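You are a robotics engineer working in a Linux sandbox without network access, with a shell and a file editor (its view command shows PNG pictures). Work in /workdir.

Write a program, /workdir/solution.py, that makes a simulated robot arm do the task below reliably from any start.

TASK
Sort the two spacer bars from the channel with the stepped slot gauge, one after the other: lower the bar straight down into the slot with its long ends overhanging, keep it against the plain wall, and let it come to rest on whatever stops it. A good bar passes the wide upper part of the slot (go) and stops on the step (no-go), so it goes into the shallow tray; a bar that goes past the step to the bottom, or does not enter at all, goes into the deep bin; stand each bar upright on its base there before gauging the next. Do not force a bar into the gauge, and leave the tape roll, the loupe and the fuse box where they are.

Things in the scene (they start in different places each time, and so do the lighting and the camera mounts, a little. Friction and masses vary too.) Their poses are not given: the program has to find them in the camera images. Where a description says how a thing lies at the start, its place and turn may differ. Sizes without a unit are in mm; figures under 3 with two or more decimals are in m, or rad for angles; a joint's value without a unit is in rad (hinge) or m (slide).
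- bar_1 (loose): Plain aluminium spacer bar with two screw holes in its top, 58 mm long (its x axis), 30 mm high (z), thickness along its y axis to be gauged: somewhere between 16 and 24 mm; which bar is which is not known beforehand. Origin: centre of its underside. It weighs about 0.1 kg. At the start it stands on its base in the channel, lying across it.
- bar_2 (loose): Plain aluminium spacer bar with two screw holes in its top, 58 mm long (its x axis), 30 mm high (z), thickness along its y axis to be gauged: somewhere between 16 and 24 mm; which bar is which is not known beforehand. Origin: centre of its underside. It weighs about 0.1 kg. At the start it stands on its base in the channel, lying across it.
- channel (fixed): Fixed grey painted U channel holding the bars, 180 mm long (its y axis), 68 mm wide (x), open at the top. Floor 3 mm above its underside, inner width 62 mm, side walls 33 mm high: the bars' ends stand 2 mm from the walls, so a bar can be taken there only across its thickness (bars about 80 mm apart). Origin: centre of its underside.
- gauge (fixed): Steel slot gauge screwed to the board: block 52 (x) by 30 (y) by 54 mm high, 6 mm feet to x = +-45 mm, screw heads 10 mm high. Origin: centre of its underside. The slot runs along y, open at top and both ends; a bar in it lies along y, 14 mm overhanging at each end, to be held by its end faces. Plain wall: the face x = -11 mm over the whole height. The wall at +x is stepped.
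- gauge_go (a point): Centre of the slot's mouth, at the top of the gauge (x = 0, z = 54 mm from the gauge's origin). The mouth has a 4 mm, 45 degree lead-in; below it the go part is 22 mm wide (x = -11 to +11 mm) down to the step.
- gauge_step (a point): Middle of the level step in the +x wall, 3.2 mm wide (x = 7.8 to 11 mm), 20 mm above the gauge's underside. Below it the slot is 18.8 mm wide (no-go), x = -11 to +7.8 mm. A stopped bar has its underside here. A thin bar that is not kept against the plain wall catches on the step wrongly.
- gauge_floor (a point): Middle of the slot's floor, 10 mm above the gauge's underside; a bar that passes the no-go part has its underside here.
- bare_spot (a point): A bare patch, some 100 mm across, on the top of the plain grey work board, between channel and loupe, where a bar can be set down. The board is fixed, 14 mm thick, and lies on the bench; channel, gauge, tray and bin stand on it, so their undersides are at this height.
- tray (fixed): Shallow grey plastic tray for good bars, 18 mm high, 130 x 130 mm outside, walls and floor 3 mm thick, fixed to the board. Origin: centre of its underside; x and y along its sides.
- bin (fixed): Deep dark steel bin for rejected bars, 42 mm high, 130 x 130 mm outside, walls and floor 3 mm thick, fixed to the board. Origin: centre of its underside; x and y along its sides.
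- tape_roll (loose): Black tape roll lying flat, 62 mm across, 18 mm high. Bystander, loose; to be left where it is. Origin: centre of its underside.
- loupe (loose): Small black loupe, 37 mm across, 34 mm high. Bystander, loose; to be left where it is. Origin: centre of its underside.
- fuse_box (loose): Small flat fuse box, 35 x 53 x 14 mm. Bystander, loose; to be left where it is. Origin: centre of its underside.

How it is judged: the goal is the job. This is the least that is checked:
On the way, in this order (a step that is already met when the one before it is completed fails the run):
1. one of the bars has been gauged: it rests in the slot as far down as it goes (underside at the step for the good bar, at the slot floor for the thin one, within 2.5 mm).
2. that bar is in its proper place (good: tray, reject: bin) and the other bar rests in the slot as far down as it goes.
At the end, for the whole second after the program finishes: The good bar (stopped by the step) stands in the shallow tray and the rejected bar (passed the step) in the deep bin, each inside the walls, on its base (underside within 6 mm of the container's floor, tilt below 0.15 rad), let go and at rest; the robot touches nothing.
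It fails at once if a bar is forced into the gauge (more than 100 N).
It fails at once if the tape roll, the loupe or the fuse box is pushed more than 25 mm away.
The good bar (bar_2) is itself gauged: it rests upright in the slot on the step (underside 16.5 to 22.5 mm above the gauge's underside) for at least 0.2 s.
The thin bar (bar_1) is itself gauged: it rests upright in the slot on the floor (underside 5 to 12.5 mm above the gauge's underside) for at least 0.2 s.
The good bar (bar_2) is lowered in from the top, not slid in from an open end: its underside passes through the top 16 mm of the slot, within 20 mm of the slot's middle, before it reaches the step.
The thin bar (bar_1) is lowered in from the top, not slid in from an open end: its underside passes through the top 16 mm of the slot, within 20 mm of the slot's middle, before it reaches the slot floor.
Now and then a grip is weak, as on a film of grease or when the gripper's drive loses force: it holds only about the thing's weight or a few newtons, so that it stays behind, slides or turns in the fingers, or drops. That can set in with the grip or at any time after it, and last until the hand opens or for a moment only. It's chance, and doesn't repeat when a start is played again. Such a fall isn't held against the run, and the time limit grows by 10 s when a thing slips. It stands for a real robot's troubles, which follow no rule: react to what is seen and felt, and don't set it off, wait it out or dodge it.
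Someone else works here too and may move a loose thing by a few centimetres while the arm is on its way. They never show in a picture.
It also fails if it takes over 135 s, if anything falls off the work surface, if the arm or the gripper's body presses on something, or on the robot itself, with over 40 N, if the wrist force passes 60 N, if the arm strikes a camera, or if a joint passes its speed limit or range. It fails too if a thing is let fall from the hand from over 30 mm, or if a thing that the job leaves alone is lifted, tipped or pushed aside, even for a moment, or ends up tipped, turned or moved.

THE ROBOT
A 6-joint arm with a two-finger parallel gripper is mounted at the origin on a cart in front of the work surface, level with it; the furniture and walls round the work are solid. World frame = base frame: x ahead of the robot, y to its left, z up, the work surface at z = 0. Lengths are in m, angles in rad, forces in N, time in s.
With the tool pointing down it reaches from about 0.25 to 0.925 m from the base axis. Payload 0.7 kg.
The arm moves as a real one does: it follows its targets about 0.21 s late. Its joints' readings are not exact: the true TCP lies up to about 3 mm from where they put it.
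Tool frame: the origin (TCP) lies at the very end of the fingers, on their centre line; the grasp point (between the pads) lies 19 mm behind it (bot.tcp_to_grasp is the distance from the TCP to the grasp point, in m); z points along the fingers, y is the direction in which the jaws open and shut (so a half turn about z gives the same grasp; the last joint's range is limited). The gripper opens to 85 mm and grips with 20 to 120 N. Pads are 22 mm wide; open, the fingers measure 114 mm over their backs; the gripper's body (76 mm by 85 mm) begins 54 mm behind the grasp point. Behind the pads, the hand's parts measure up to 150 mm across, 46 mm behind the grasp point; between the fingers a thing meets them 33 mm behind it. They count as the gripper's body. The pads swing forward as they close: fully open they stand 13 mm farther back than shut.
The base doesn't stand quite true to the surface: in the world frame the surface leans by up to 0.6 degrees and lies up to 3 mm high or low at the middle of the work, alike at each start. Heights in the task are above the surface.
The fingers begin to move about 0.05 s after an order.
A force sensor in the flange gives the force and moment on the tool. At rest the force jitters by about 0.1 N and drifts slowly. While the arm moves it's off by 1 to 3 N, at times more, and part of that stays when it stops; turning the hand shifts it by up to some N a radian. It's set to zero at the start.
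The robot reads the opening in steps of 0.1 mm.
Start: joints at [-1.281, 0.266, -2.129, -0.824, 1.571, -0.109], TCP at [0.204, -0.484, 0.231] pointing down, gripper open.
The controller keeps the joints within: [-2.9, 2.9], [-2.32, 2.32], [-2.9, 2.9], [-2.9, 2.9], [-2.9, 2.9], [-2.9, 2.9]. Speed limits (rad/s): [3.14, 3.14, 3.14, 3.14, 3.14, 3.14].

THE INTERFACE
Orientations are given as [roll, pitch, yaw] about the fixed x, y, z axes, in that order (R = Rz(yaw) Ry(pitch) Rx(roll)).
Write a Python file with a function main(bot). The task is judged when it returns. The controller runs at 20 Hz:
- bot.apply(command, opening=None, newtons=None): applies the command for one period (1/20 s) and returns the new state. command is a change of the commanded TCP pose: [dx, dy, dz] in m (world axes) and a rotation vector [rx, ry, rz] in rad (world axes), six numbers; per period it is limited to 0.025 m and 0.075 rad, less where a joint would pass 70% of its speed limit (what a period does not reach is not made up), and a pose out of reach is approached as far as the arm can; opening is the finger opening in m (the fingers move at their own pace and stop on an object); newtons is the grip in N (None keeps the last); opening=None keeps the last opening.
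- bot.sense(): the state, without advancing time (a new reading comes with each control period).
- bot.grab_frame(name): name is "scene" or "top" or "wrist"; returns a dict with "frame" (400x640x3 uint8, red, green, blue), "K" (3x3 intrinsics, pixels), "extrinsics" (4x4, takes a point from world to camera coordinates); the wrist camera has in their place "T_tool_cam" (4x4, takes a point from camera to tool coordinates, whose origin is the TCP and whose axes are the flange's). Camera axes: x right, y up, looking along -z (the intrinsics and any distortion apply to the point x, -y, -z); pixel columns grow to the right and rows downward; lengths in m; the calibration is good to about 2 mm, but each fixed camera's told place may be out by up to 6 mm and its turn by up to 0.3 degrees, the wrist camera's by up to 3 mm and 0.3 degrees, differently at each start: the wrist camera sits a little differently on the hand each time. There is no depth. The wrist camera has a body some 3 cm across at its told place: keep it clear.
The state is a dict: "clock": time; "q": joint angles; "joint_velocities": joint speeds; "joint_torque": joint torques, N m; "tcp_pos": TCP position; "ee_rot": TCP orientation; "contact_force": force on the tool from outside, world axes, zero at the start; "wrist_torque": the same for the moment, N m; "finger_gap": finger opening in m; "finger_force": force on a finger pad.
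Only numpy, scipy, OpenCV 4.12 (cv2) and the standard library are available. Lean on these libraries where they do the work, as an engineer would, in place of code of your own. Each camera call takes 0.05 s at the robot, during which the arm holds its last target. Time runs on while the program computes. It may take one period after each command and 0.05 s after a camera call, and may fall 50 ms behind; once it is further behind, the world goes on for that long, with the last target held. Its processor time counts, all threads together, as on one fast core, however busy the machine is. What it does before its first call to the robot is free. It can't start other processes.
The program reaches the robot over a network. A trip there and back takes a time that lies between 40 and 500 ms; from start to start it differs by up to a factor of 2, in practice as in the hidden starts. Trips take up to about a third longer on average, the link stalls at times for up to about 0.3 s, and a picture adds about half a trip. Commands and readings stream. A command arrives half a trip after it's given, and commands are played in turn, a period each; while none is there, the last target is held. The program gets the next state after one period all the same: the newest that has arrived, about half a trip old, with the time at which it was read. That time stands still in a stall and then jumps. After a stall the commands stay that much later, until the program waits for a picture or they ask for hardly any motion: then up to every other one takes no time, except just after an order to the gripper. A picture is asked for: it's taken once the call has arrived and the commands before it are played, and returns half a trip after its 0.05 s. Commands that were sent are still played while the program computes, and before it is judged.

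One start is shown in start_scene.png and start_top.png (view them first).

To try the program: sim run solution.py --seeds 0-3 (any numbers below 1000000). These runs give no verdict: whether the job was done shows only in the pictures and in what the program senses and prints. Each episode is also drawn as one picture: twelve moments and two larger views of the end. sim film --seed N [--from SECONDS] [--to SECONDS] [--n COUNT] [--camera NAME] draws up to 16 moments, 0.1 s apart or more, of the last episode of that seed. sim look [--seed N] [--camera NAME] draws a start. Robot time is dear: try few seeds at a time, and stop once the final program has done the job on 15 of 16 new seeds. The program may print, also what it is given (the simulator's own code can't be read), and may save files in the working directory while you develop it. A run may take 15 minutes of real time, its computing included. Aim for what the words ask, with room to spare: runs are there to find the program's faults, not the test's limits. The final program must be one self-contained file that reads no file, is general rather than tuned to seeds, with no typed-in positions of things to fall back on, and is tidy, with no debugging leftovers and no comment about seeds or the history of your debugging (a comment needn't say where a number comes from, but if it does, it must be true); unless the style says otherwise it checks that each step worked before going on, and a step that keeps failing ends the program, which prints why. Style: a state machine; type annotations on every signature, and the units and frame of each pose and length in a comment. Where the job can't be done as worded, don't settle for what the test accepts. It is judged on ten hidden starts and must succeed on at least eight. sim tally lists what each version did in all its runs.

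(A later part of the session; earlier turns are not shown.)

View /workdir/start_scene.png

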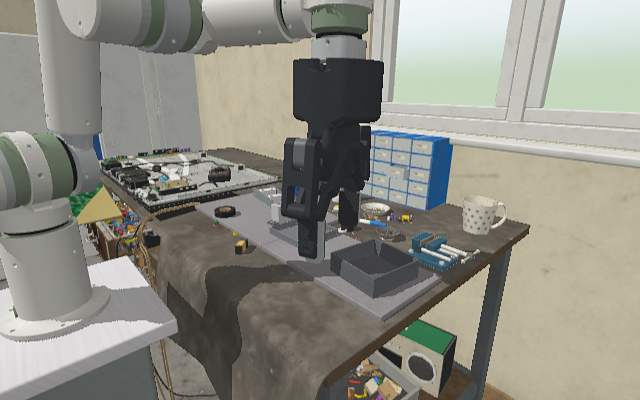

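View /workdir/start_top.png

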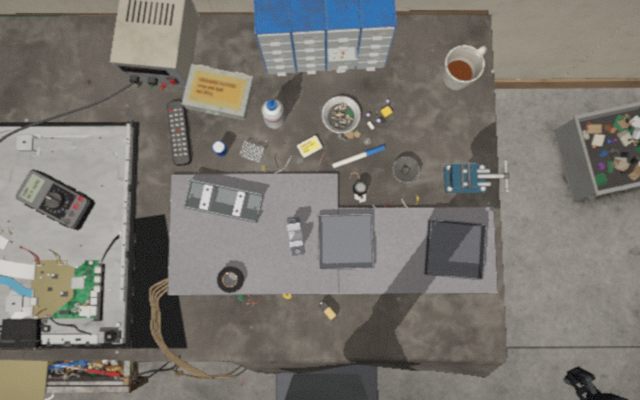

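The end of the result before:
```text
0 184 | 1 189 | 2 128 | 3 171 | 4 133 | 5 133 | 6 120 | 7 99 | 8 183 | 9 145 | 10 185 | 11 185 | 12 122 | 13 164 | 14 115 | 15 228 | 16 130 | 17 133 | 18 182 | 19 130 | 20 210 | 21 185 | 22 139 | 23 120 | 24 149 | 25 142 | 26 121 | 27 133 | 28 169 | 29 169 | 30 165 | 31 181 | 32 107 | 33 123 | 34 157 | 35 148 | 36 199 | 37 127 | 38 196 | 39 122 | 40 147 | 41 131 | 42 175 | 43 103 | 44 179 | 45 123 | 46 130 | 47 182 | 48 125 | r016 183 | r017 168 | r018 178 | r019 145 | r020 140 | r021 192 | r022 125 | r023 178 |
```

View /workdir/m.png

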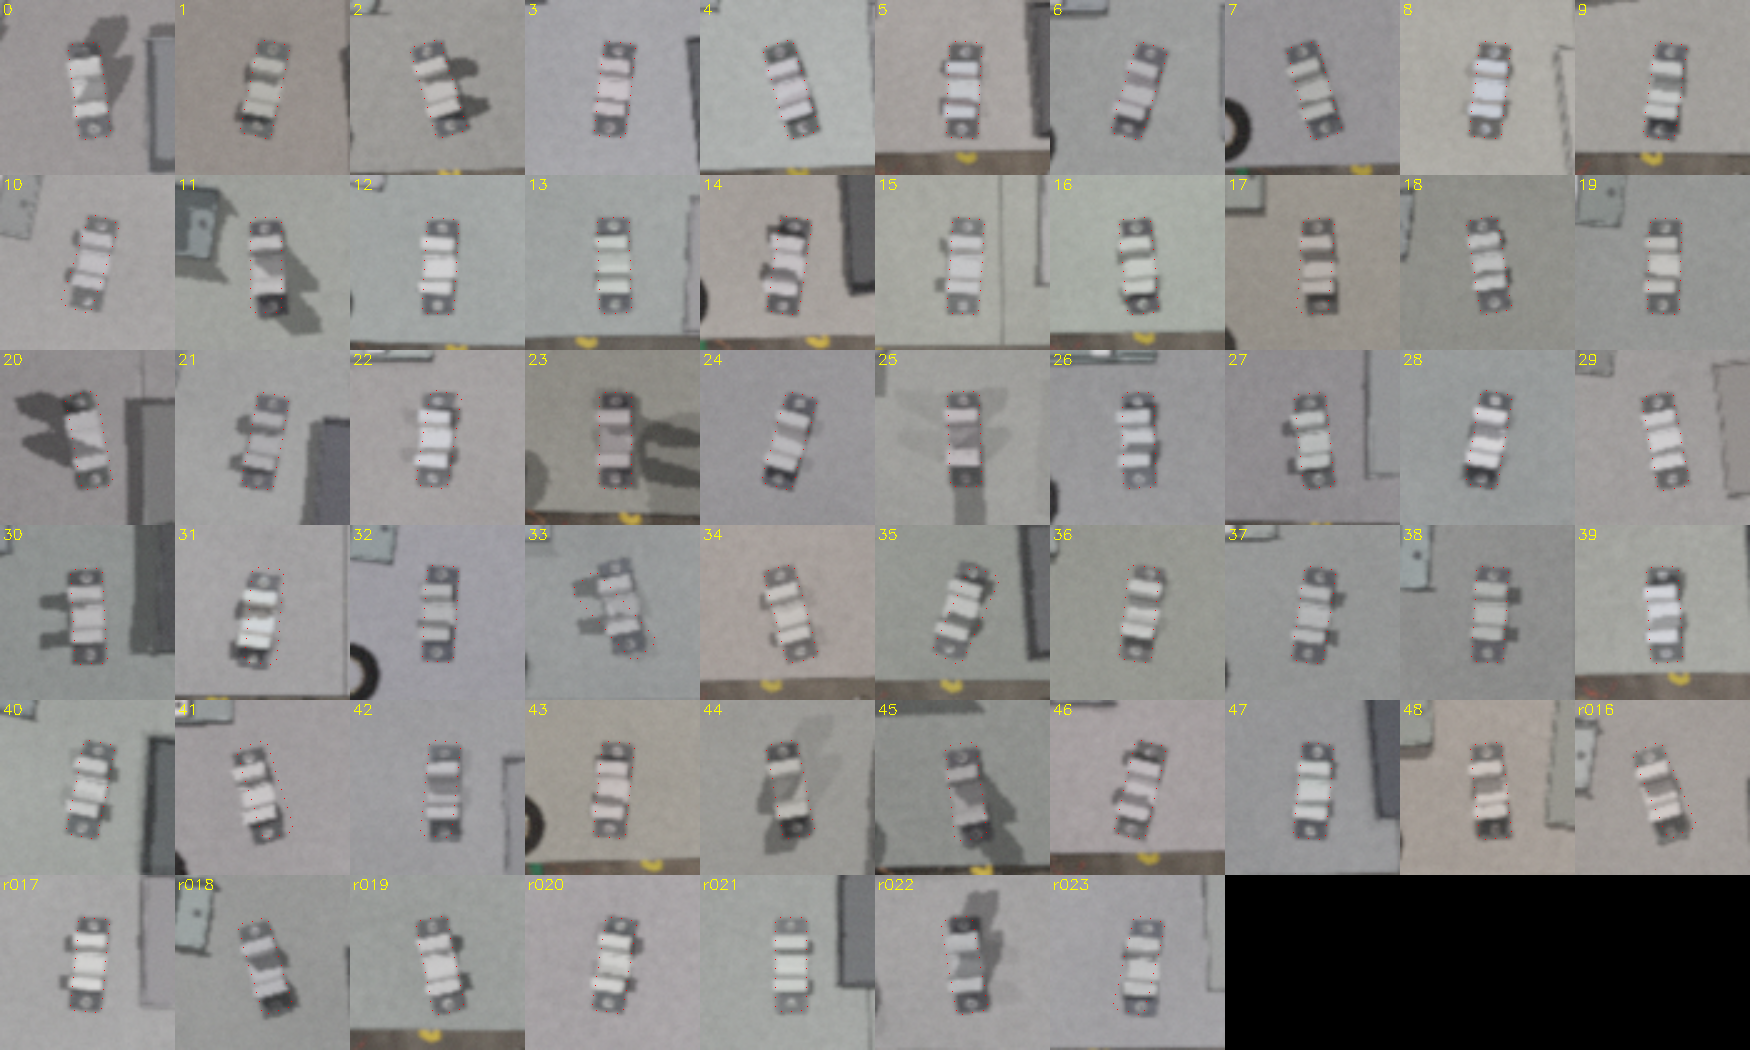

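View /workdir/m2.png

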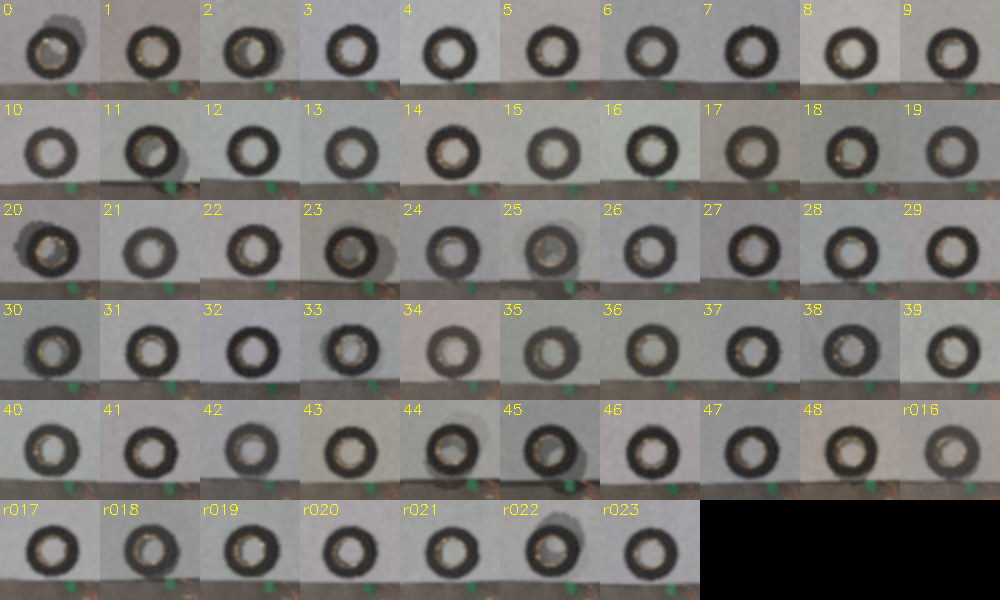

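```bash
cd /workdir && cat solution.py devtail.py > dev.py; sim run dev.py --seeds 105,100,33 2>&1 | tail -80
```

```text
seed 105: ran (96.04 s, 3.23 s of it while the program computed)
  peaks (forces smoothed over 0.04 s; joint_speed as a share of its limit): {'wrist_N': 14.17, 'joint_speed': 0.38}
  printed:
    INSERT failed: the bar slipped out of the fingers.
    The bar (20.5 mm) is on the step: good.
    The bar (17.2 mm) passed the step: reject.
    Both bars are gauged and sorted.
    survey@0.3 locate_gauge@1.7 [1.27 [499.   44.8  14.9] -1.7] [1.41 [499.6  39.5  14.9] -1.4] [1.07 [500.   40.8  14.9] -1.3] (step 0.73) (step 3.80) [0.87 [539.3 -71.2  14.9] -2.0] next_bar@9.3
    find@9.3 (bar 1.27 t20.0 d[ 0.8  3.7 -0.4] z2.6 up1) take@11.1 (gap 19.8 F27) park@13.1 (hand 0.95 d[-2.   1.6  2.9] 0.0) (low True [-1.5])
    find@20.9 (bar 1.77 t20.5 d[-0.2 -3.6  0.5] z0.5 up1) take@24.2 (gap 57.4 F30)
    insert@26.2 (y 8) recover@27.1
    find@27.1 (bar 1.72 t20.5 d[ 2.4 -0.2  0.8] z0.8 up1) take@28.3 (gap 57.4 F30)
    insert@30.3 (y 8) (hand 1.31 d[-0.5  1.9  2. ] -0.0) (low True [-0.2]) (low False [-9.5]) (wall True 0.9) (low True [ 0.1 10.1]) read@42.6 (bar 0.92 t20.5 d[1.2 0.1 1.8] z21.9 up1) retake@43.5 (gap 57.4 F27)
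    deliver@44.2 (hand 1.09 d[0.5 0.1 4.8] 2.5) [0.78 [ 504.5 -285.1   14.9] 3.1] (low True [2.4])
    find@51.6 (bar 1.74 t20.5 d[ 1.4 -1.1  4.2] z7.2 up1) next_bar@53.7
    find@53.7 (bar 1.32 t16.0 d[-0.6  0.  -2.8] z0.6 up1) take@56.5 (gap 16.5 F29) park@58.5 (hand 0.93 d[-1.4  1.7  1. ] 0.0) (low True [-1.2])
    find@66.4 (bar 1.78 t17.2 d[ 0.8 -3.8  0.8] z0.8 up1) take@69.7 (gap 57.4 F29)
    insert@71.7 (y 8) (hand 1.28 d[0.3 1.8 2. ] 0.0) (low False [-9.6]) (wall True 1.9) (low True [-9.9  0.1]) read@84.8 (bar 0.96 t17.2 d[0.6 0.  0.4] z10.6 up1) retake@85.6 (gap 57.4 F28)
    deliver@86.2 (hand 1.51 d[-0.1  0.2  0.7] 0.0) [0.95 [539.9 -69.6  14.9] -2.1] (low True [1.])
    find@92.4 (bar 1.76 t17.2 d[ 1.4 -0.9  2.5] z5.5 up1) next_bar@94.5 end 94.475
    data/r025_69.pkl
seed 100: ran (107.72 s, 3.25 s of it while the program computed)
  peaks (forces smoothed over 0.04 s; joint_speed as a share of its limit): {'wrist_N': 17.6, 'joint_speed': 0.4}
  printed:
    INSERT failed: the bar has moved in the fingers.
    The bar (17.2 mm) passed the step: reject.
    The bar (20.3 mm) is on the step: good.
    Both bars are gauged and sorted.
    survey@0.4 locate_gauge@1.7 [1.04 [537.2  79.9  15.5] 16.0] [1.23 [533.1  74.5  15.5] 16.5] [1.00 [534.5  77.7  15.5] 16.7] (step 0.54) (step 1.40) [0.96 [486.2 -78.3  15.5] 4.4] next_bar@9.6
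    find@9.6 (bar 1.39 t17.0 d[ 6.8  3.7 -0.2] z2.8 up1) take@11.4 (gap 16.5 F28) park@13.3 (hand 0.99 d[-1.6 -1.   3.1] 0.0) (low True [-1.5])
    find@20.9 (bar 1.64 t17.2 d[-2.6 -4.7  0.3] z0.3 up1) take@24.4 (gap 57.4 F29)
    insert@26.5 (y 0) (hand 1.35 d[-1.7 -1.2  7.5] -2.5) recover@29.5 park@29.5 (hand 1.49 d[ 0.3  0.1 -0.5] 0.0) (low True [-0.8])
    find@35.5 (bar 1.64 t17.2 d[ 1.4 -0.3  0.1] z0.1 up1) take@37.7 (gap 57.4 F30)
    insert@39.7 (y 0) (hand 1.32 d[-0.8 -1.1  2.8] 0.0) (low False [-9.5]) (wall True 2.2) (low True [-11.2  -1.2]) read@53.8 (bar 1.15 t17.2 d[ 1.  -0.   0.7] z9.4 up1) retake@54.7 (gap 57.4 F28)
    deliver@55.4 (hand 1.62 d[-0.9 -0.4  0.8] 0.0) [0.87 [487.7 -76.4  15.5] 4.4] (low True [0.6])
    find@62.6 (bar 1.92 t17.2 d[ 1.2 -1.1  2.1] z5.1 up1) next_bar@64.8
    find@64.8 (bar 1.52 t19.0 d[-0.8  1.6 -0. ] z2.2 up1) take@67.0 (gap 19.7 F28) park@69.1 (hand 1.02 d[-0.8 -0.8  1.7] 0.0) (low True [-0.1])
    find@76.7 (bar 1.64 t20.4 d[-2.8 -4.2  0.2] z0.2 up1) take@80.2 (gap 57.4 F29)
    insert@82.2 (y 0) (hand 1.39 d[-1.  -1.1  4.7] -2.7) (low False [-9.5]) (wall True 1.7) (low True [-1.2  8.8]) read@94.1 (bar 1.12 t20.4 d[0.3 0.  0.2] z19.0 up1) retake@95.0 (gap 57.4 F26)
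    deliver@95.6 (hand 1.20 d[-0.1  0.3  0.2] -0.0) [0.63 [ 521.  -303.2   15.5] 6.6] (low True [2.6])
    find@103.9 (bar 1.58 t20.4 d[ 2.2 -0.8  3.2] z6.2 up1) next_bar@106.1 end 106.125
    data/r026_128.pkl
seed 33: ran (92.22 s, 3.62 s of it while the program computed)
  peaks (forces smoothed over 0.04 s; joint_speed as a share of its limit): {'wrist_N': 15.9, 'joint_speed': 0.39}
  printed:
    The bar (20.5 mm) is on the step: good.
    The bar (17.2 mm) passed the step: reject.
    Both bars are gauged and sorted.
    survey@0.4 locate_gauge@1.7 [1.39 [498.1 101.3  14.5] 9.6] locate_gauge@5.4 [1.39 [496.7 100.   14.8] 9.7] [1.13 [498.  100.6  14.8] 10.2] [1.21 [498.3 103.5  14.8] 9.8] (step 0.58) (step 2.72) next_bar@11.7
    find@11.7 (bar 1.57 t20.0 d[-8.6  9.5 -0.2] z2.8 up1) take@13.4 (gap 19.8 F27) park@15.3 (hand 1.19 d[-1.9 -0.6  2.6] 0.0) (low True [-1.1])
    find@22.6 (bar 1.43 t20.5 d[ 0.9  0.6 -0.1] z-0.1 up1) take@25.9 (gap 57.4 F30)
    insert@27.9 (y 0) (hand 1.59 d[-0.4 -0.6  1.4] 0.0) (low False [-9.4]) (wall True 0.7) (low True [-0.5  9.5]) read@38.6 (bar 1.21 t20.5 d[1.2 0.2 0.7] z20.1 up1) retake@39.5 (gap 57.4 F26)
    deliver@40.1 (hand 1.64 d[-0.3  0.1  1.6] 2.3) [0.71 [465.4 -83.8  14.8] -2.0] (low True [0.8])
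    find@47.0 (bar 2.00 t20.5 d[ 1.8 -0.6  2.3] z5.3 up1) next_bar@49.0
    find@49.0 (bar 1.65 t17.0 d[-1.3  0.3  0.3] z2.0 up1) take@51.4 (gap 16.5 F28) park@53.5 (hand 1.15 d[-1.  -0.5  2. ] 0.0) (low True [-0.5])
    find@60.7 (bar 1.44 t17.2 d[ 0.8  1.4 -0.3] z-0.3 up1) take@63.9 (gap 57.4 F29)
    insert@66.0 (y 0) (hand 1.46 d[-0.1 -0.7  1.2] -0.0) (low False [-9.8]) (wall True 1.9) (low True [-10.5  -0.5]) read@79.1 (bar 1.29 t17.2 d[0.7 0.1 0.4] z9.9 up1) retake@79.9 (gap 57.4 F28)
    deliver@80.5 (hand 1.76 d[-1.1 -0.1  1.2] -0.0) [0.56 [ 469.3 -276.9   14.8] 5.1] (low True [2.2])
    find@88.6 (bar 1.89 t17.2 d[ 0.8 -1.1  3.1] z6.1 up1) next_bar@90.7 end 90.6583
    data/r024_282.pkl
seed 33 drawn, picture: /workdir/pics/film_32_33.png
seed 100 drawn, picture: /workdir/pics/film_32_100.png
seed 105 drawn, picture: /workdir/pics/film_32_105.png
3 run
```

View /workdir/pics/film_32_33.png

```bash
cd /workdir && python3 - <<'E'
import ast,re,collections
s=open('solution.py').read(); t=ast.parse(s)
names=collections.Counter(re.findall(r'[A-Za-z_]\w*',s))
print([n for n,c in names.items() if c==1 and (n.isupper() or any(isinstance(x,(ast.FunctionDef,ast.ClassDef)) and x.name==n for x in ast.walk(t)))])
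for x in ast.walk(t):
    if isinstance(x,ast.FunctionDef):
        if x.returns is None or any(a.annotation is None and a.arg!='self' for a in x.args.args+x.args.kwonlyargs): print('ann',x.name)
    if isinstance(x,(ast.Import,ast.ImportFrom)):
        for a in x.names:
            if names[a.name]<2: print('imp',a.name)
E
grep -n -i "seed\|debug\|todo" solution.py
```

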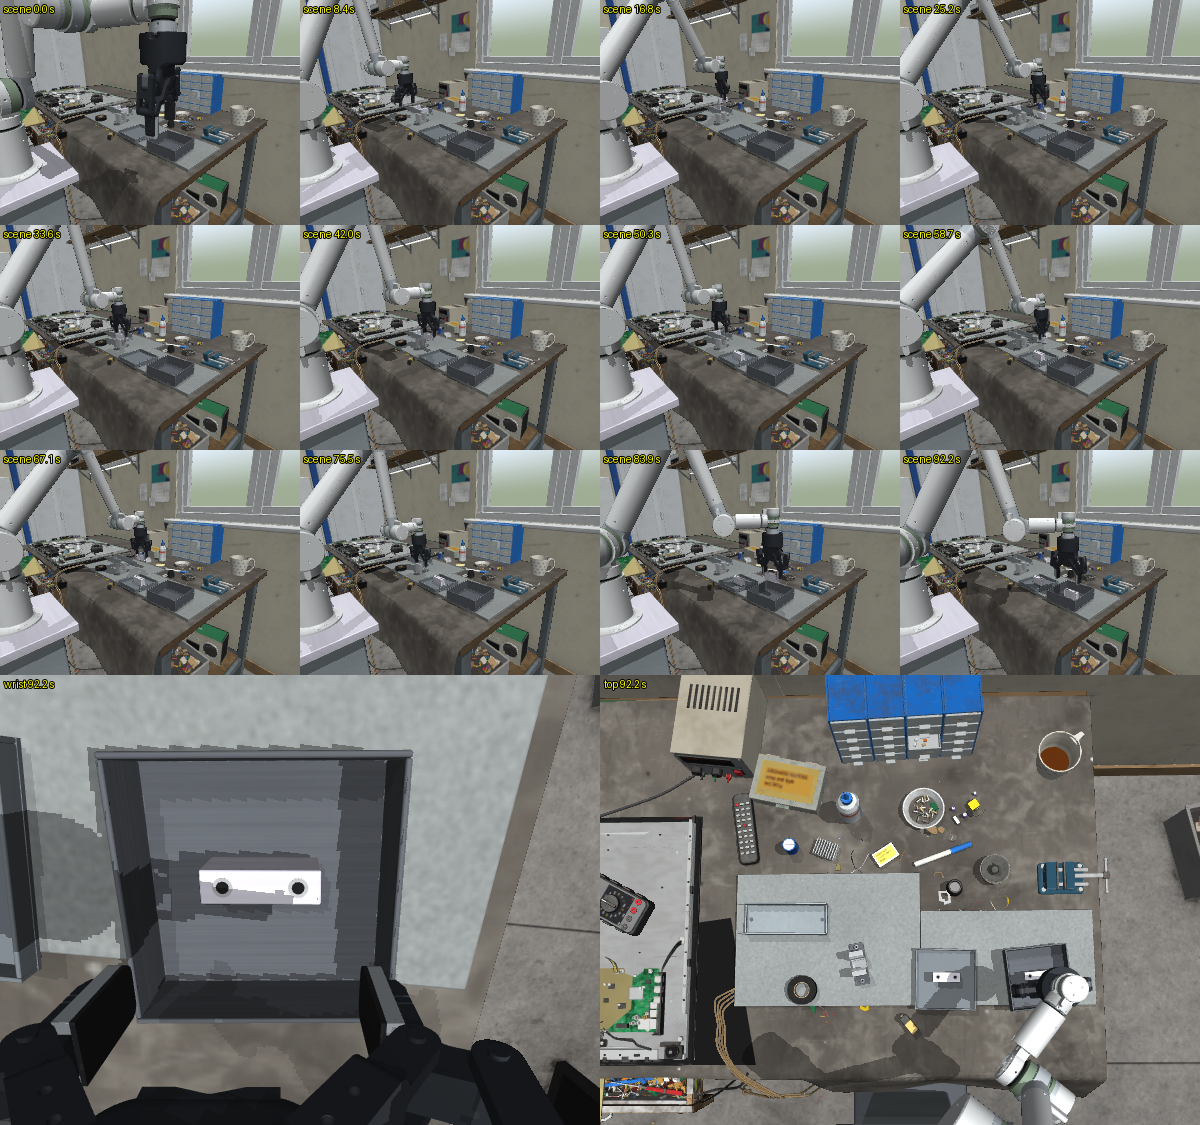

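```text
['U', 'BORDER_REPLICATE', 'BORDER_CONSTANT', 'MORPH_GRADIENT', 'survey', 'locate_gauge', 'next_bar', 'search', 'retake', 'deliver', 'recover', 'main']
imp annotations
imp numpy
```

```bash
cd /workdir && md5sum solution.py; sim run solution.py --seeds 200-205 2>&1 | tail -80
```

```text
69ec7b321146a8396eaf4d63213fdacb  solution.py
seed 200: ran (92.77 s, 2.85 s of it while the program computed)
  peaks (forces smoothed over 0.04 s; joint_speed as a share of its limit): {'wrist_N': 23.5, 'joint_speed': 0.43}
  printed:
    The bar (17.2 mm) passed the step: reject.
    The bar (20.5 mm) is on the step: good.
    Both bars are gauged and sorted.
seed 201: ran (92.47 s, 2.96 s of it while the program computed)
  peaks (forces smoothed over 0.04 s; joint_speed as a share of its limit): {'wrist_N': 16.59, 'joint_speed': 0.44}
  printed:
    The plain wall was not felt.
    The bar (17.2 mm) passed the step: reject.
    The bar (20.5 mm) is on the step: good.
    Both bars are gauged and sorted.
seed 202: ran (91.72 s, 3.11 s of it while the program computed)
  peaks (forces smoothed over 0.04 s; joint_speed as a share of its limit): {'wrist_N': 18.19, 'joint_speed': 0.46}
  printed:
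    PARK failed: the bar slipped out of the fingers.
    The bar (20.3 mm) is on the step: good.
    The bar (17.2 mm) passed the step: reject.
    Both bars are gauged and sorted.
seed 203: ran (105.98 s, 2.98 s of it while the program computed)
  peaks (forces smoothed over 0.04 s; joint_speed as a share of its limit): {'wrist_N': 21.8, 'joint_speed': 0.39}
  printed:
    The plain wall was not felt.
    The bar (17.3 mm) passed the step: reject.
    The bar (20.5 mm) is on the step: good.
    Both bars are gauged and sorted.
seed 204: ran (90.18 s, 3.0 s of it while the program computed)
  peaks (forces smoothed over 0.04 s; joint_speed as a share of its limit): {'wrist_N': 35.04, 'joint_speed': 0.37}
  printed:
    The bar (17.2 mm) passed the step: reject.
    The bar (20.3 mm) is on the step: good.
    Both bars are gauged and sorted.
seed 205: ran (100.06 s, 3.1 s of it while the program computed)
  peaks (forces smoothed over 0.04 s; joint_speed as a share of its limit): {'wrist_N': 18.55, 'joint_speed': 0.44}
  printed:
    PARK failed: the bar slipped out of the fingers.
    The bar (17.2 mm) passed the step: reject.
    The bar (20.3 mm) is on the step: good.
    Both bars are gauged and sorted.
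seed 200 drawn, picture: /workdir/pics/film_38_200.png
seed 201 drawn, picture: /workdir/pics/film_38_201.png
seed 202 drawn, picture: /workdir/pics/film_38_202.png
seed 203 drawn, picture: /workdir/pics/film_38_203.png
seed 204 drawn, picture: /workdir/pics/film_38_204.png
seed 205 drawn, picture: /workdir/pics/film_38_205.png
6 run
```

```bash
cd /workdir && sim run dev.py --seeds 201,203,204 2>&1 | tail -80; cat flog.py
```

```text
seed 201: ran (92.27 s, 3.12 s of it while the program computed)
  peaks (forces smoothed over 0.04 s; joint_speed as a share of its limit): {'wrist_N': 15.18, 'joint_speed': 0.44}
  printed:
    PARK failed: the bar slipped out of the fingers.
    The bar (17.3 mm) passed the step: reject.
    The bar (20.5 mm) is on the step: good.
    Both bars are gauged and sorted.
    survey@0.3 locate_gauge@1.6 [1.50 [513.8  94.3  13.7] -15.1] [1.42 [511.3  91.3  13.7] -14.2] [1.18 [511.9  93.1  13.7] -14.2] (step 0.64) (step 2.80) [0.71 [483.4 -65.6  13.7] -2.7] next_bar@9.2
    find@9.2 (bar 1.32 t17.0 d[-1.4  3.2 -1.9] z1.1 up1) take@10.7 (gap 16.6 F27) park@12.6 recover@13.5
    find@13.5 (bar 1.38 t17.3 d[0.3 1.6 0. ] z0.0 up1) take@14.8 (gap 16.6 F28) park@16.7 (hand 1.05 d[ 1.1 -1.5 -1.5] -0.0) (low True [-1.2])
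    find@24.1 (bar 1.40 t17.3 d[-0.4  5.4  0.3] z0.3 up1) take@27.4 (gap 57.4 F29)
    insert@29.4 (y 0) (hand 1.41 d[ 1.7 -1.3  2. ] -0.0) (low False [-9.7]) (wall True 2.1) (low True [-10.8  -0.8]) read@42.5 (bar 1.21 t17.3 d[ 1.6 -0.2  1.5] z10.7 up1) retake@43.3 (gap 57.4 F28)
    deliver@43.8 (hand 1.54 d[-2.1  0.3  2.6] 0.0) [0.80 [485.4 -62.9  13.7] -3.0] (low True [0.5])
    find@50.8 (bar 1.75 t17.3 d[ 1.  -0.9  0.8] z3.8 up1) next_bar@52.8
    find@52.8 (bar 1.35 t19.0 d[-1.7  0.7 -3.3] z-0.6 up1) take@55.0 (gap 19.8 F27) park@56.9 (hand 1.04 d[ 0.  -1.2 -1.6] 0.0) (low True [0.2])
    find@63.7 (bar 1.45 t20.5 d[0.4 4.6 0.2] z0.2 up1) take@67.0 (gap 57.4 F30)
    insert@69.0 (y 0) (hand 1.46 d[ 1.3 -1.3  2.1] -0.0) (low False [-9.3]) (wall True 1.6) (low True [-1.  9.]) read@79.7 (bar 1.07 t20.5 d[ 1.5 -0.   2.3] z21.3 up1) retake@80.6 (gap 57.4 F27)
    deliver@81.1 (hand 1.28 d[-0.9  0.1  1.4] 0.0) [0.78 [ 463.4 -318.6   13.7] 3.5] (low True [4.7])
    find@88.7 (bar 1.49 t20.5 d[ 1.2 -1.6  3.3] z6.3 up1) next_bar@90.7 end 90.7167
    data/r027_742.pkl
seed 203: ran (100.73 s, 3.06 s of it while the program computed)
  peaks (forces smoothed over 0.04 s; joint_speed as a share of its limit): {'wrist_N': 21.35, 'joint_speed': 0.39}
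  printed:
    The bar (17.2 mm) passed the step: reject.
    The bar (20.5 mm) is on the step: good.
    Both bars are gauged and sorted.
    survey@0.5 locate_gauge@1.7 [0.97 [550.7 130.6  11.9] -0.9] [1.16 [547.5 124.2  11.9] -0.7] [1.27 [548.4 125.9  11.9] 0.1] (step 0.93) (step 1.46) next_bar@10.0
    find@10.0 (bar 1.33 t17.0 d[ 5.4  8.1 -0.1] z2.9 up1) take@11.8 (gap 16.5 F28) park@13.9 (hand 1.16 d[-1.3 -0.2  1.8] 0.0) (low True [0.5])
    find@21.4 (bar 1.46 t17.2 d[-2.2 -2.3  0.4] z0.4 up1) take@24.9 (gap 57.4 F30)
    insert@27.1 (y 0) (hand 1.57 d[-0.5 -0.3  1.9] -0.0) (low False [-9.5]) (wall True 2.5) (low True [-10.8  -0.8]) read@41.6 (bar 1.27 t17.2 d[0.7 0.1 0.2] z9.4 up1) retake@42.6 (gap 57.4 F28)
    deliver@43.3 (hand 1.67 d[-0.8  0.3  0.9] -0.0) [0.56 [458.9 -76.1  11.9] -3.4] (low True [0.7])
    find@50.9 (bar 1.89 t17.2 d[ 1.4 -0.8  2.5] z5.5 up1) next_bar@53.2
    find@53.2 (bar 1.71 t20.0 d[-0.7 -1.7 -0. ] z2.2 up1) take@56.6 (gap 19.8 F27) park@58.7 (hand 1.14 d[-1.5 -0.4  2.8] -0.0) (low True [-0.6])
    find@66.7 (bar 1.44 t20.5 d[-2.2 -3.3  0.1] z0.1 up1) take@70.1 (gap 57.4 F30)
    insert@72.4 (y 0) (hand 1.54 d[-0.7 -0.3  2.4] -0.0) (low True [-0.8]) (low True [-1.3]) (low True [-1.5]) (low False [-9.4]) (wall True 0.7) (low True [-1.5  8.5]) read@86.8 (bar 1.33 t20.5 d[ 1.  -0.   2.2] z20.8 up1) retake@87.8 (gap 57.5 F27)
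    deliver@88.4 (hand 1.69 d[ 0.7 -0.   1.8] 2.7) [0.57 [ 470.7 -294.    11.9] 3.2] (low True [2.8])
    find@96.8 (bar 1.82 t20.5 d[ 1.  -1.8  3.6] z6.6 up1) next_bar@99.2 end 99.15
    data/r029_514.pkl
seed 204: ran (95.58 s, 3.2 s of it while the program computed)
  peaks (forces smoothed over 0.04 s; joint_speed as a share of its limit): {'wrist_N': 18.67, 'joint_speed': 0.38}
  printed:
    The bar (17.2 mm) passed the step: reject.
    INSERT failed: the bar slipped out of the fingers.
    The bar (20.5 mm) is on the step: good.
    Both bars are gauged and sorted.
    survey@0.3 locate_gauge@1.6 [1.31 [476.6  87.7  13.9] 0.9] [1.23 [473.   84.9  13.9] 1.1] [1.17 [474.1  86.5  13.9] 0.3] (step 0.79) (step 1.76) [0.69 [493.1 -54.2  13.9] -1.2] next_bar@9.5
    find@9.5 (bar 1.53 t17.0 d[-1.7  3.2 -0.1] z2.9 up1) take@11.3 (gap 16.5 F28) park@13.3 (hand 1.07 d[-0.9 -1.4  0.9] -0.0) (low True [0.9])
    find@20.4 (bar 1.57 t17.2 d[-3.  -0.3  0.6] z0.6 up1) take@23.7 (gap 57.4 F29)
    insert@25.7 (y 0) (hand 1.71 d[-0.2 -1.5  2. ] -0.0) (low False [-9.6]) (wall True 2.1) (low True [-10.4  -0.4]) read@39.0 (bar 1.49 t17.2 d[ 0.1 -0.   0.4] z10.1 up1) retake@39.9 (gap 57.4 F28)
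    deliver@40.4 (hand 2.09 d[-0.7  0.1  0.2] 0.0) [0.71 [495.2 -52.6  13.9] -1.3] (low True [1.2])
    find@46.8 (bar 2.23 t17.2 d[ 1.3 -1.   2.5] z5.5 up1) next_bar@48.8
    find@48.8 (bar 1.58 t19.0 d[-1.  -0.5 -1.9] z2.2 up1) take@51.1 (gap 19.8 F28) park@53.0 (hand 1.09 d[-0.9 -1.6  2. ] 0.0) (low True [-0.3])
    find@60.4 (bar 1.66 t20.5 d[-3.6 -1.   0.5] z0.5 up1) take@63.7 (gap 57.4 F30)
    insert@65.7 (y 0) recover@66.6
    find@66.6 (bar 1.67 t20.5 d[1.  2.4 0.5] z0.5 up1) take@67.8 (gap 57.4 F30)
    insert@69.8 (y 0) (hand 1.73 d[-0.9 -1.4  2.1] 0.0) (low True [-0.4]) (low False [-9.5]) (wall True 1.1) (low True [-0.5  9.5]) read@82.6 (bar 1.37 t20.5 d[0.9 0.  1.3] z20.8 up1) retake@83.4 (gap 57.4 F26)
    deliver@83.9 (hand 1.95 d[ 0.4 -0.   1.6] 2.4) [0.57 [ 480.9 -306.3   13.9] -0.4] (low True [2.7])
    find@91.8 (bar 1.97 t20.5 d[ 1.  -1.4  3.5] z6.5 up1) next_bar@94.0 end 93.9583
    data/r028_25.pkl
seed 201 drawn, picture: /workdir/pics/film_41_201.png
seed 203 drawn, picture: /workdir/pics/film_41_203.png
seed 204 drawn, picture: /workdir/pics/film_41_204.png
3 run
import sys,pickle,numpy as np
np.set_printoptions(precision=1,suppress=True,linewidth=200)
rec=pickle.load(open(sys.argv[1],'rb'));a,b=map(float,sys.argv[2:4]);k=int(sys.argv[4]) if len(sys.argv)>4 else 2
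for s,p,st,z,o in rec['log'][::k]:
    if a<st['clock']<b: print(s,round(st['clock'],2),p*1e3,(st['tcp_pos']-p)*1e3,st['contact_force']-z,round(st['finger_gap']*1e3,1),round(st['finger_force']))
```

```bash
cd /workdir && python3 flog.py data/r029_514.pkl 31.5 37 2; echo; python3 flog.py data/r027_742.pkl 34 38.5 2; echo;  python3 flog.py data/r029_514.pkl 76 84 2
```

```text
insert 31.57 [547.2 124.8  71.7] [-0.3  1.2  2.2] [-0.5  0.1 -0. ] 57.4 29
insert 31.69 [547.2 124.8  71.4] [-0.3  1.2  2.1] [-0.5  0.2  0.3] 57.4 29
insert 31.8 [547.2 124.8  71.1] [-0.3  1.2  2. ] [-0.3  0.2  0.8] 57.4 29
insert 31.9 [547.2 124.8  70.8] [-0.2  0.8  2. ] [-0.4  0.3  0.6] 57.4 29
insert 31.99 [547.2 124.8  70.5] [-0.2  0.5  2. ] [-0.3  0.3  0.6] 57.4 29
insert 32.08 [547.2 124.8  70.2] [-0.1  0.4  2.1] [-0.3  0.4  0.1] 57.4 29
insert 32.19 [547.2 124.8  69.9] [-0.1  0.3  2. ] [-0.3  0.2  0.2] 57.4 29
insert 32.27 [547.2 124.8  69.6] [-0.1  0.3  2.1] [-0.4  0.1  0.1] 57.4 29
insert 32.33 [547.2 124.8  69.3] [-0.1  0.3  2.2] [-0.2  0.3  0.1] 57.4 29
insert 32.48 [547.2 124.8  69. ] [-0.1  0.3  2.1] [-0.   0.3 -0.2] 57.4 29
insert 32.59 [547.2 124.8  68.7] [-0.1  0.3  2. ] [-0.7 -0.2  0.4] 57.4 29
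insert 32.69 [547.2 124.8  68.4] [-0.1  0.3  2. ] [-0.7  0.   0.2] 57.4 29
insert 32.79 [547.2 124.8  68.1] [-0.1  0.3  2. ] [-0.3  0.2  0. ] 57.4 29
insert 32.89 [547.2 124.8  67.8] [-0.1  0.3  2. ] [-0.4  0.4  0.1] 57.4 29
insert 32.99 [547.2 124.8  64.8] [-0.1  0.3  4.7] [-0.2  0.   0.4] 57.4 29
insert 33.09 [547.2 124.8  61.9] [-0.1  0.3  7.3] [-0.2 -0.   0.1] 57.4 29
insert 33.11 [547.2 124.8  61.9] [-0.1  0.3  7.3] [-0.4 -0.2 -0.1] 57.4 29
insert 33.21 [547.2 124.8  61.9] [-0.1  0.3  7. ] [-0.2 -0.1  0.2] 57.4 29
insert 33.37 [547.2 124.8  61.9] [-0.1  0.3  6.5] [-0.3  0.   0.3] 57.4 29
insert 33.46 [547.2 124.8  61.9] [-0.1  0.3  6.2] [-0.2 -0.2  0.5] 57.4 29
insert 33.57 [547.2 124.8  61.9] [0.  0.3 4.8] [-0.4 -0.5  0.2] 57.4 29
insert 33.68 [547.2 124.8  61.9] [-0.2  0.3  2.1] [-0.5 -0.1 -0.4] 57.4 29
insert 33.79 [547.2 124.8  61.9] [-0.3  0.3  0.5] [-0.8 -0.5 -0.5] 57.4 29
insert 33.89 [547.  124.8  61.9] [-0.   0.3  0.2] [-0.5 -0.4  0. ] 57.4 29
insert 33.98 [546.7 124.8  61.9] [0.3 0.3 0.1] [-0.6 -0.7  0. ] 57.4 29
insert 34.08 [546.4 124.8  61.9] [0.6 0.3 0.1] [-0.5 -0.5 -0.1] 57.4 29
insert 34.18 [546.1 124.8  61.9] [1.  0.3 0.1] [-0.5 -0.6 -0.2] 57.4 29
insert 34.23 [545.8 124.8  61.9] [1.3 0.3 0.1] [-0.5 -0.6 -0.2] 57.4 29
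insert 34.33 [545.5 124.8  61.9] [1.6 0.3 0.1] [-0.7 -0.5  0. ] 57.4 29
insert 34.46 [545.2 124.8  61.9] [1.9 0.3 0.1] [-0.7 -0.4 -0.1] 57.4 29
insert 34.59 [544.9 124.8  61.9] [ 1.8  0.2 -0. ] [-0.6 -0.1  0.2] 57.4 29
insert 34.63 [544.6 124.8  61.9] [ 1.9  0.2 -0.1] [-0.5 -0.3  0.1] 57.4 29
insert 34.73 [544.3 124.8  61.9] [ 2.   0.2 -0.2] [-0.3 -0.5 -0. ] 57.4 29
insert 34.86 [544.  124.8  61.9] [ 1.9  0.1 -0.3] [-0.2 -0.3 -0. ] 57.4 29
insert 34.96 [543.7 124.8  61.9] [ 1.9  0.1 -0.4] [-0.2 -0.2  0.1] 57.4 29
insert 35.07 [543.4 124.8  61.9] [ 1.8  0.  -0.6] [ 0.1 -0.  -0.3] 57.4 29
insert 35.18 [543.2 124.8  61.9] [ 1.7 -0.  -0.7] [-0.2  0.1  0. ] 57.4 29
insert 35.28 [543.2 124.8  61.9] [ 1.4 -0.1 -0.8] [ 0.1 -0.1 -0.2] 57.4 29
insert 35.38 [543.2 124.8  61.9] [ 1.3 -0.1 -0.8] [ 1.1 -0.1  0.2] 57.4 29
insert 35.43 [543.2 124.8  61.9] [ 1.3 -0.1 -0.7] [ 1.9  0.1 -0.1] 57.4 29
insert 35.52 [543.2 124.8  61.9] [ 1.3 -0.1 -0.7] [ 2.9  0.4 -0.8] 57.4 29
insert 35.67 [544.3 124.8  61.9] [ 0.1 -0.1 -0.6] [ 5.5  1.1 -1.1] 57.4 29
insert 35.78 [544.4 124.8  58.9] [ 0.  -0.1  2.5] [ 6.4  0.6 -1.2] 57.4 29
insert 35.88 [544.4 124.8  55.9] [-0.  -0.2  5.5] [ 7.   1.1 -1.6] 57.4 29
insert 35.98 [544.5 124.8  52.9] [-0.1 -0.2  8.5] [ 7.1  1.1 -1.6] 57.4 29
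insert 36.1 [544.5 124.8  49.9] [-0.1 -0.2 11.5] [ 6.9  0.8 -1.4] 57.4 29
insert 36.2 [544.6 124.8  46.9] [-0.2 -0.2 14.5] [ 7.   0.8 -1.5] 57.4 29
insert 36.3 [544.6 124.8  45.1] [-0.2 -0.2 16.3] [ 7.   0.8 -1.5] 57.4 29
insert 36.4 [544.6 124.8  44.3] [-0.1 -0.1 17.3] [0.5 0.1 0.4] 57.4 29
insert 36.48 [544.6 124.8  43.8] [ 0.1 -0.1 16.7] [-0.3  0.3  0. ] 57.4 29
insert 36.59 [544.5 124.8  43.5] [ 0.1 -0.1 13.2] [0.1 0.6 0.1] 57.4 29
insert 36.68 [544.5 124.8  43.2] [ 0.  -0.1 10. ] [-0.3  0.1  0. ] 57.4 29
insert 36.78 [544.5 124.8  42.9] [ 0.  -0.1  6.9] [ 0.2  0.7 -0.1] 57.4 29
insert 36.9 [544.4 124.8  42.6] [ 0.1 -0.1  4.2] [0.2 0.1 0.1] 57.4 29
insert 36.98 [544.4 124.8  42.3] [ 0.1 -0.1  3.3] [0.8 0.2 0.5] 57.4 29

insert 34.03 [508.5  91.7  72.8] [-0.3  0.1  1.6] [-0.3  0.2  0.4] 57.4 29
insert 34.1 [508.5  91.7  72.5] [-0.3  0.1  1.6] [-0.5  0.5  0.2] 57.4 29
insert 34.22 [508.5  91.7  72.2] [-0.3  0.1  1.6] [0.1 0.3 0.3] 57.4 29
insert 34.31 [508.5  91.7  71.9] [-0.3  0.1  1.6] [-0.1  0.5  0.2] 57.4 29
insert 34.4 [508.5  91.7  71.6] [-0.3  0.1  1.6] [-0.1  0.3  0.4] 57.4 29
insert 34.5 [508.5  91.7  71.3] [-0.3  0.1  1.6] [-0.2  0.3  0.4] 57.4 29
insert 34.61 [508.5  91.7  71. ] [-0.3  0.1  1.6] [-0.4  0.2  0.1] 57.4 29
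insert 34.72 [508.5  91.7  70.7] [-0.3  0.1  1.6] [-0.4  0.3  0.4] 57.4 29
insert 34.83 [508.5  91.7  70.4] [-0.3  0.1  1.6] [-0.5 -0.1  0.4] 57.4 29
insert 34.92 [508.5  91.7  70.1] [-0.3  0.1  1.6] [-0.6  0.1  0.3] 57.4 29
insert 35.01 [508.5  91.7  67.1] [-0.3  0.1  4.3] [-0.8  0.3  0.5] 57.4 29
insert 35.12 [508.5  91.7  64.1] [-0.3  0.1  7. ] [-0.7  0.1  0.5] 57.4 29
insert 35.23 [508.5  91.7  63.8] [-0.3  0.1  7. ] [-0.7  0.2  0.4] 57.4 29
insert 35.33 [508.5  91.7  63.8] [-0.3  0.1  6.7] [-0.6  0.2  0.7] 57.4 29
insert 35.43 [508.5  91.7  63.8] [-0.1  0.1  5.4] [-0.3 -0.2  0.3] 57.4 29
insert 35.52 [508.5  91.7  63.8] [-0.2  0.1  3.5] [-0.3 -0.   0.4] 57.4 29
insert 35.6 [508.5  91.7  63.8] [-0.4  0.1  1.5] [-0.1  0.1 -0.3] 57.4 29
insert 35.73 [508.5  91.7  63.8] [-0.4  0.1  0.3] [-0.4  0.5 -0.1] 57.4 29
insert 35.83 [508.3  91.7  63.8] [-0.2  0.1  0.1] [-0.2  0.4  0.2] 57.4 29
insert 35.92 [508.   91.8  63.8] [ 0.2 -0.   0.1] [-0.1  0.3  0.1] 57.4 29
insert 36.03 [507.7  91.8  63.8] [ 0.5 -0.1  0.1] [-0.2  0.5 -0. ] 57.4 29
insert 36.1 [507.5  91.9  63.8] [ 0.7 -0.2  0.1] [-0.4  0.3  0. ] 57.4 29
insert 36.23 [507.2  92.   63.8] [ 1.  -0.2  0.1] [-0.3  0.2  0.3] 57.4 29
insert 36.33 [506.9  92.1  63.8] [ 1.1 -0.3  0. ] [-0.   0.2  0.2] 57.4 29
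insert 36.41 [506.6  92.1  63.8] [ 1.2 -0.4 -0. ] [-0.  -0.3  0.1] 57.4 29
insert 36.49 [506.3  92.2  63.8] [ 1.3 -0.4 -0.1] [-0.1 -0.1  0.2] 57.4 29
insert 36.62 [506.   92.3  63.8] [ 1.2 -0.5 -0.2] [-0.3 -0.3  0.3] 57.4 29
insert 36.72 [505.7  92.4  63.8] [ 1.2 -0.6 -0.2] [-0.4  0.2  0.2] 57.4 29
insert 36.81 [505.4  92.4  63.8] [ 1.2 -0.7 -0.3] [-0.5  0.6  0.3] 57.4 29
insert 36.89 [505.1  92.5  63.8] [ 1.3 -0.8 -0.3] [-0.2  0.6  0.2] 57.4 29
insert 37.01 [504.8  92.6  63.8] [ 1.2 -0.9 -0.4] [-0.1  0.4  0.6] 57.4 29
insert 37.12 [504.6  92.6  63.8] [ 1.3 -1.  -0.4] [0.7 0.2 0.4] 57.4 29
insert 37.18 [504.6  92.6  63.8] [ 1.3 -1.  -0.4] [1.5 0.1 0.3] 57.4 29
insert 37.33 [504.6  92.6  63.8] [ 1.2 -1.  -0.3] [ 3.2 -0.1 -0.4] 57.4 29
insert 37.42 [506.   92.3  63.8] [-0.2 -0.7 -0.2] [ 5.2 -0.5 -0.5] 57.4 29
insert 37.51 [506.1  92.3  60.8] [-0.3 -0.7  2.9] [ 5.8 -0.9 -0.7] 57.4 29
insert 37.6 [506.1  92.3  57.8] [-0.3 -0.7  5.9] [ 6.4 -0.9 -0.9] 57.4 29
insert 37.73 [506.2  92.2  54.8] [-0.4 -0.6  8.9] [ 6.8 -1.4 -1.2] 57.4 29
insert 37.8 [506.2  92.2  51.8] [-0.4 -0.6 11.9] [ 6.5 -1.2 -1. ] 57.4 29
insert 37.92 [506.2  92.2  48.8] [-0.4 -0.6 14.6] [ 1.3 -0.2  0.8] 57.4 29
insert 38.03 [506.2  92.2  47. ] [-0.3 -0.6 13.6] [1.8 0.4 0.5] 57.4 29
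insert 38.12 [506.2  92.2  46.1] [-0.3 -0.6 12. ] [ 2.2 -0.5  0.6] 57.4 29
insert 38.22 [506.2  92.2  45.7] [-0.3 -0.6  9.9] [ 2.6 -0.3  0.5] 57.4 29
insert 38.31 [506.2  92.2  45.4] [-0.3 -0.6  7.4] [ 2.8 -0.   0.8] 57.4 29
insert 38.41 [506.1  92.2  45.1] [-0.2 -0.2  5. ] [ 3.8 -0.2  0.8] 57.4 29

insert 76.08 [548.7 124.7  74.4] [ 0.   1.5 18.2] [0.1 0.  0.2] 57.4 30
insert 76.26 [548.7 124.7  74.1] [-0.   1.5 12. ] [-0.1  0.2  0.5] 57.4 30
insert 76.29 [548.7 124.7  73.8] [-0.1  1.5 10.9] [-0.5 -0.  -0.2] 57.4 30
insert 76.39 [548.7 124.7  73.5] [-0.3  1.5  8.1] [-0.4  0.3  0.6] 57.4 30
insert 76.46 [548.7 124.7  73.2] [-0.3  1.4  6.5] [-0.5 -0.2 -0.9] 57.4 30
insert 76.65 [548.7 124.7  72.9] [-0.5  1.4  2.9] [-0.1  0.4 -0.3] 57.4 30
insert 76.74 [548.7 124.7  72.6] [-0.5  1.4  2.4] [-0.3 -0.  -0.4] 57.4 30
insert 76.85 [548.7 124.7  72.3] [-0.4  1.4  2.2] [-0.4  0.1 -0.6] 57.4 30
insert 76.94 [548.7 124.7  72. ] [-0.4  1.4  2.1] [-0.1 -0.1 -0.5] 57.4 30
insert 77.04 [548.7 124.7  71.7] [-0.4  1.4  2.1] [-0.   0.2 -0.2] 57.4 30
insert 77.16 [548.7 124.7  71.4] [-0.3  0.9  2. ] [-0.3  0.2 -0.2] 57.4 30
insert 77.25 [548.7 124.7  71.1] [-0.3  0.6  2. ] [-0.   0.1  0.1] 57.4 30
insert 77.35 [548.7 124.7  70.8] [-0.2  0.4  2. ] [-0.   0.1 -0.3] 57.4 30
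insert 77.44 [548.7 124.7  70.5] [-0.2  0.3  2. ] [-0.3  0.2 -0. ] 57.4 30
insert 77.54 [548.7 124.7  70.2] [-0.2  0.3  2. ] [-0.2 -0.3 -0. ] 57.4 30
insert 77.63 [548.7 124.7  69.9] [-0.2  0.3  2. ] [-0.4  0.2  0.3] 57.4 30
insert 77.71 [548.7 124.7  69.6] [-0.2  0.3  2.2] [-1.4  0.2  1.7] 57.4 30
insert 77.83 [548.7 124.7  69.3] [-0.1  0.3  2.4] [-3.4 -0.4  5.1] 57.4 30
insert 77.92 [548.6 124.7  71.8] [-0.   0.3 -0.1] [-5.3 -0.7  8.4] 57.4 31
insert 78.04 [548.4 124.7  72.2] [ 0.3  0.3 -0.6] [-7.2 -0.8 11. ] 57.4 31
insert 78.17 [548.1 124.7  72.6] [ 0.6  0.3 -1.1] [-9.3 -1.3 14.3] 57.4 31
insert 78.24 [548.1 124.7  72.7] [ 0.6  0.4 -1.2] [-10.6  -1.8  16. ] 57.4 32
insert 78.35 [548.1 124.7  72.7] [ 0.7  0.3 -1.3] [-12.2  -2.1  18.7] 57.4 32
insert 78.45 [548.1 124.7  72.7] [ 0.7  0.3 -1.3] [-12.1  -2.   18.4] 57.4 32
insert 78.56 [548.1 124.7  72.7] [ 0.7  0.4 -1.3] [-12.   -2.1  18.4] 57.4 32
insert 78.63 [548.1 124.7  72.7] [ 0.7  0.3 -1.3] [-11.7  -1.8  18.5] 57.4 32
insert 78.73 [548.1 124.7  72.7] [ 0.5  0.4 -1.4] [-10.5  -0.6  16.5] 57.4 32
insert 78.86 [548.  124.7  71.3] [ 0.2  0.4 -0.3] [-8.8  0.4 14. ] 57.4 32
insert 78.96 [547.8 124.7  71.7] [ 0.5  0.3 -0.7] [-8.7  0.3 14.2] 57.4 32
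insert 79.06 [547.5 124.7  72.2] [ 0.6  0.3 -1.2] [-9.1  0.3 14. ] 57.4 31
insert 79.15 [547.5 124.7  72.2] [ 0.7  0.3 -1.3] [-8.9  0.3 14.1] 57.4 31
insert 79.18 [547.5 124.7  72.2] [ 0.7  0.3 -1.3] [-9.1  0.4 14. ] 57.4 31
insert 79.28 [547.5 124.7  72.2] [ 0.7  0.3 -1.3] [-8.8  0.2 14.1] 57.4 31
insert 79.46 [547.5 124.7  72.2] [ 0.6  0.3 -1.3] [-7.4  0.6 14.2] 57.4 31
insert 79.56 [547.5 124.7  72.2] [ 0.6  0.3 -1.3] [-6.5  0.7 14.2] 57.4 31
insert 79.62 [547.5 124.7  72.2] [ 0.5  0.3 -1.3] [-6.2  0.7 13.8] 57.4 31
insert 79.77 [547.4 124.7  71. ] [ 0.6  0.3 -0.1] [-5.5  0.8 13.5] 57.4 31
insert 79.85 [547.2 124.7  71.4] [ 0.8  0.3 -0.5] [-5.6  0.8 13.6] 57.4 31
insert 79.95 [546.9 124.7  71.8] [ 1.   0.3 -0.9] [-5.2  0.4 13.3] 57.4 31
insert 80.07 [546.9 124.7  71.9] [ 1.1  0.3 -1. ] [-5.2  0.5 13.2] 57.4 31
insert 80.12 [546.9 124.7  71.9] [ 1.1  0.3 -1. ] [-5.4  0.6 13.4] 57.4 31
insert 80.22 [546.9 124.7  71.9] [ 1.1  0.3 -1. ] [-5.2  0.6 13.2] 57.4 31
insert 80.29 [546.9 124.7  71.9] [ 1.1  0.3 -1. ] [-5.3  0.5 12.5] 57.4 31
insert 80.39 [546.9 124.7  71.9] [ 0.9  0.3 -1.1] [-3.3  0.7  9.9] 57.4 31
insert 80.56 [546.9 124.7  71.9] [-0.   0.1 -1.6] [ 0.2  0.1 -0.6] 57.4 30
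insert 80.66 [546.9 124.7  68.9] [-0.3  0.1  1.2] [ 0.2  0.1 -0.6] 57.4 30
insert 80.76 [546.9 124.7  65.9] [-0.4  0.1  4.1] [ 0.2  0.2 -0.5] 57.4 30
insert 80.86 [546.9 124.7  62.9] [-0.6  0.1  7.2] [ 0.3  0.4 -0.5] 57.4 30
insert 80.94 [546.9 124.7  62.4] [-0.4  0.1  8.3] [-0.   0.4 -0.6] 57.4 30
insert 81.01 [546.9 124.7  62.4] [-0.3  0.1  8.8] [-0.2  0.4 -0.6] 57.4 30
insert 81.17 [546.9 124.7  62.4] [-0.2  0.1  9. ] [-0.2  0.3 -0.6] 57.4 30
insert 81.27 [546.9 124.7  62.4] [0.2 0.2 9.1] [ 0.4  0.1 -0.1] 57.4 30
insert 81.36 [546.9 124.7  62.4] [0.5 0.2 6.9] [ 0.   0.  -0.2] 57.4 30
insert 81.46 [546.9 124.7  62.4] [0.  0.1 3.4] [ 0.3  0.6 -0.6] 57.4 30
insert 81.54 [546.9 124.7  62.4] [-0.2  0.1  1.6] [0.1 0.  0.1] 57.4 30
insert 81.67 [546.9 124.7  62.4] [-0.2  0.1  0.6] [ 0.3  0.1 -0.3] 57.4 30
insert 81.77 [546.7 124.7  62.4] [-0.   0.1  0.3] [ 0.2  0.3 -0.2] 57.4 30
insert 81.83 [546.4 124.7  62.4] [0.3 0.1 0.2] [-0.   0.  -0.2] 57.4 30
insert 81.91 [546.1 124.7  62.4] [0.6 0.1 0.2] [ 0.3  0.2 -0.5] 57.4 30
insert 81.99 [545.8 124.7  62.4] [0.9 0.1 0.1] [-0.  -0.1 -0.3] 57.4 30
insert 82.16 [545.5 124.7  62.4] [1.2 0.1 0.1] [ 0.1  0.2 -0.4] 57.4 30
insert 82.22 [545.2 124.7  62.4] [1.5 0.1 0.1] [ 0.1  0.1 -0.4] 57.4 30
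insert 82.37 [544.9 124.7  62.4] [1.8 0.1 0.1] [ 0.3 -0.1 -0.2] 57.4 30
insert 82.46 [544.6 124.8  62.4] [ 1.8  0.1 -0. ] [ 0.  -0.  -0.6] 57.4 30
insert 82.54 [544.3 124.8  62.4] [ 1.8  0.  -0.1] [ 0.6  0.3 -0.5] 57.4 30
insert 82.63 [544.  124.8  62.4] [ 2.1  0.  -0.1] [ 1.3  0.3 -0.6] 57.4 30
insert 82.63 [543.7 124.8  62.4] [ 2.4  0.  -0.1] [ 1.3  0.3 -0.6] 57.4 30
insert 82.85 [543.4 124.8  62.4] [ 2.6 -0.   0. ] [ 4.6  0.7 -1.1] 57.4 30
insert 82.96 [545.8 124.7  60.9] [ 0.2 -0.   1.6] [ 5.7  0.6 -1.7] 57.4 30
insert 83.03 [545.9 124.7  57.9] [ 0.1 -0.   4.6] [ 6.7  0.8 -1.7] 57.4 30
insert 83.12 [545.9 124.7  54.9] [ 0.1 -0.   7.7] [ 7.7  0.8 -1.8] 57.4 30
insert 83.23 [546.  124.7  51.9] [-0.  -0.  10.7] [ 8.3  0.7 -2.2] 57.4 30
insert 83.29 [546.  124.7  48.9] [-0.1 -0.  13.8] [ 8.8  0.8 -2.5] 57.4 30
insert 83.36 [546.1 124.7  46.3] [-0.2 -0.  16.4] [ 9.4  0.9 -2.4] 57.4 30
insert 83.54 [546.2 124.7  45.1] [-0.2 -0.  17.7] [ 9.3  0.6 -2.3] 57.4 30
insert 83.64 [546.2 124.7  44.5] [-0.2 -0.1 17.7] [ 6.7 -0.1  1.1] 57.4 30
insert 83.74 [546.3 124.7  44.2] [-0.3 -0.1 15.8] [ 6.7 -0.4  1.3] 57.4 30
insert 83.84 [546.3 124.7  43.9] [-0.3 -0.1 13.2] [6.7 0.  0.9] 57.4 30
insert 83.9 [546.4 124.7  43.6] [-0.3 -0.1 11.8] [6.2 0.  0.8] 57.4 30
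```

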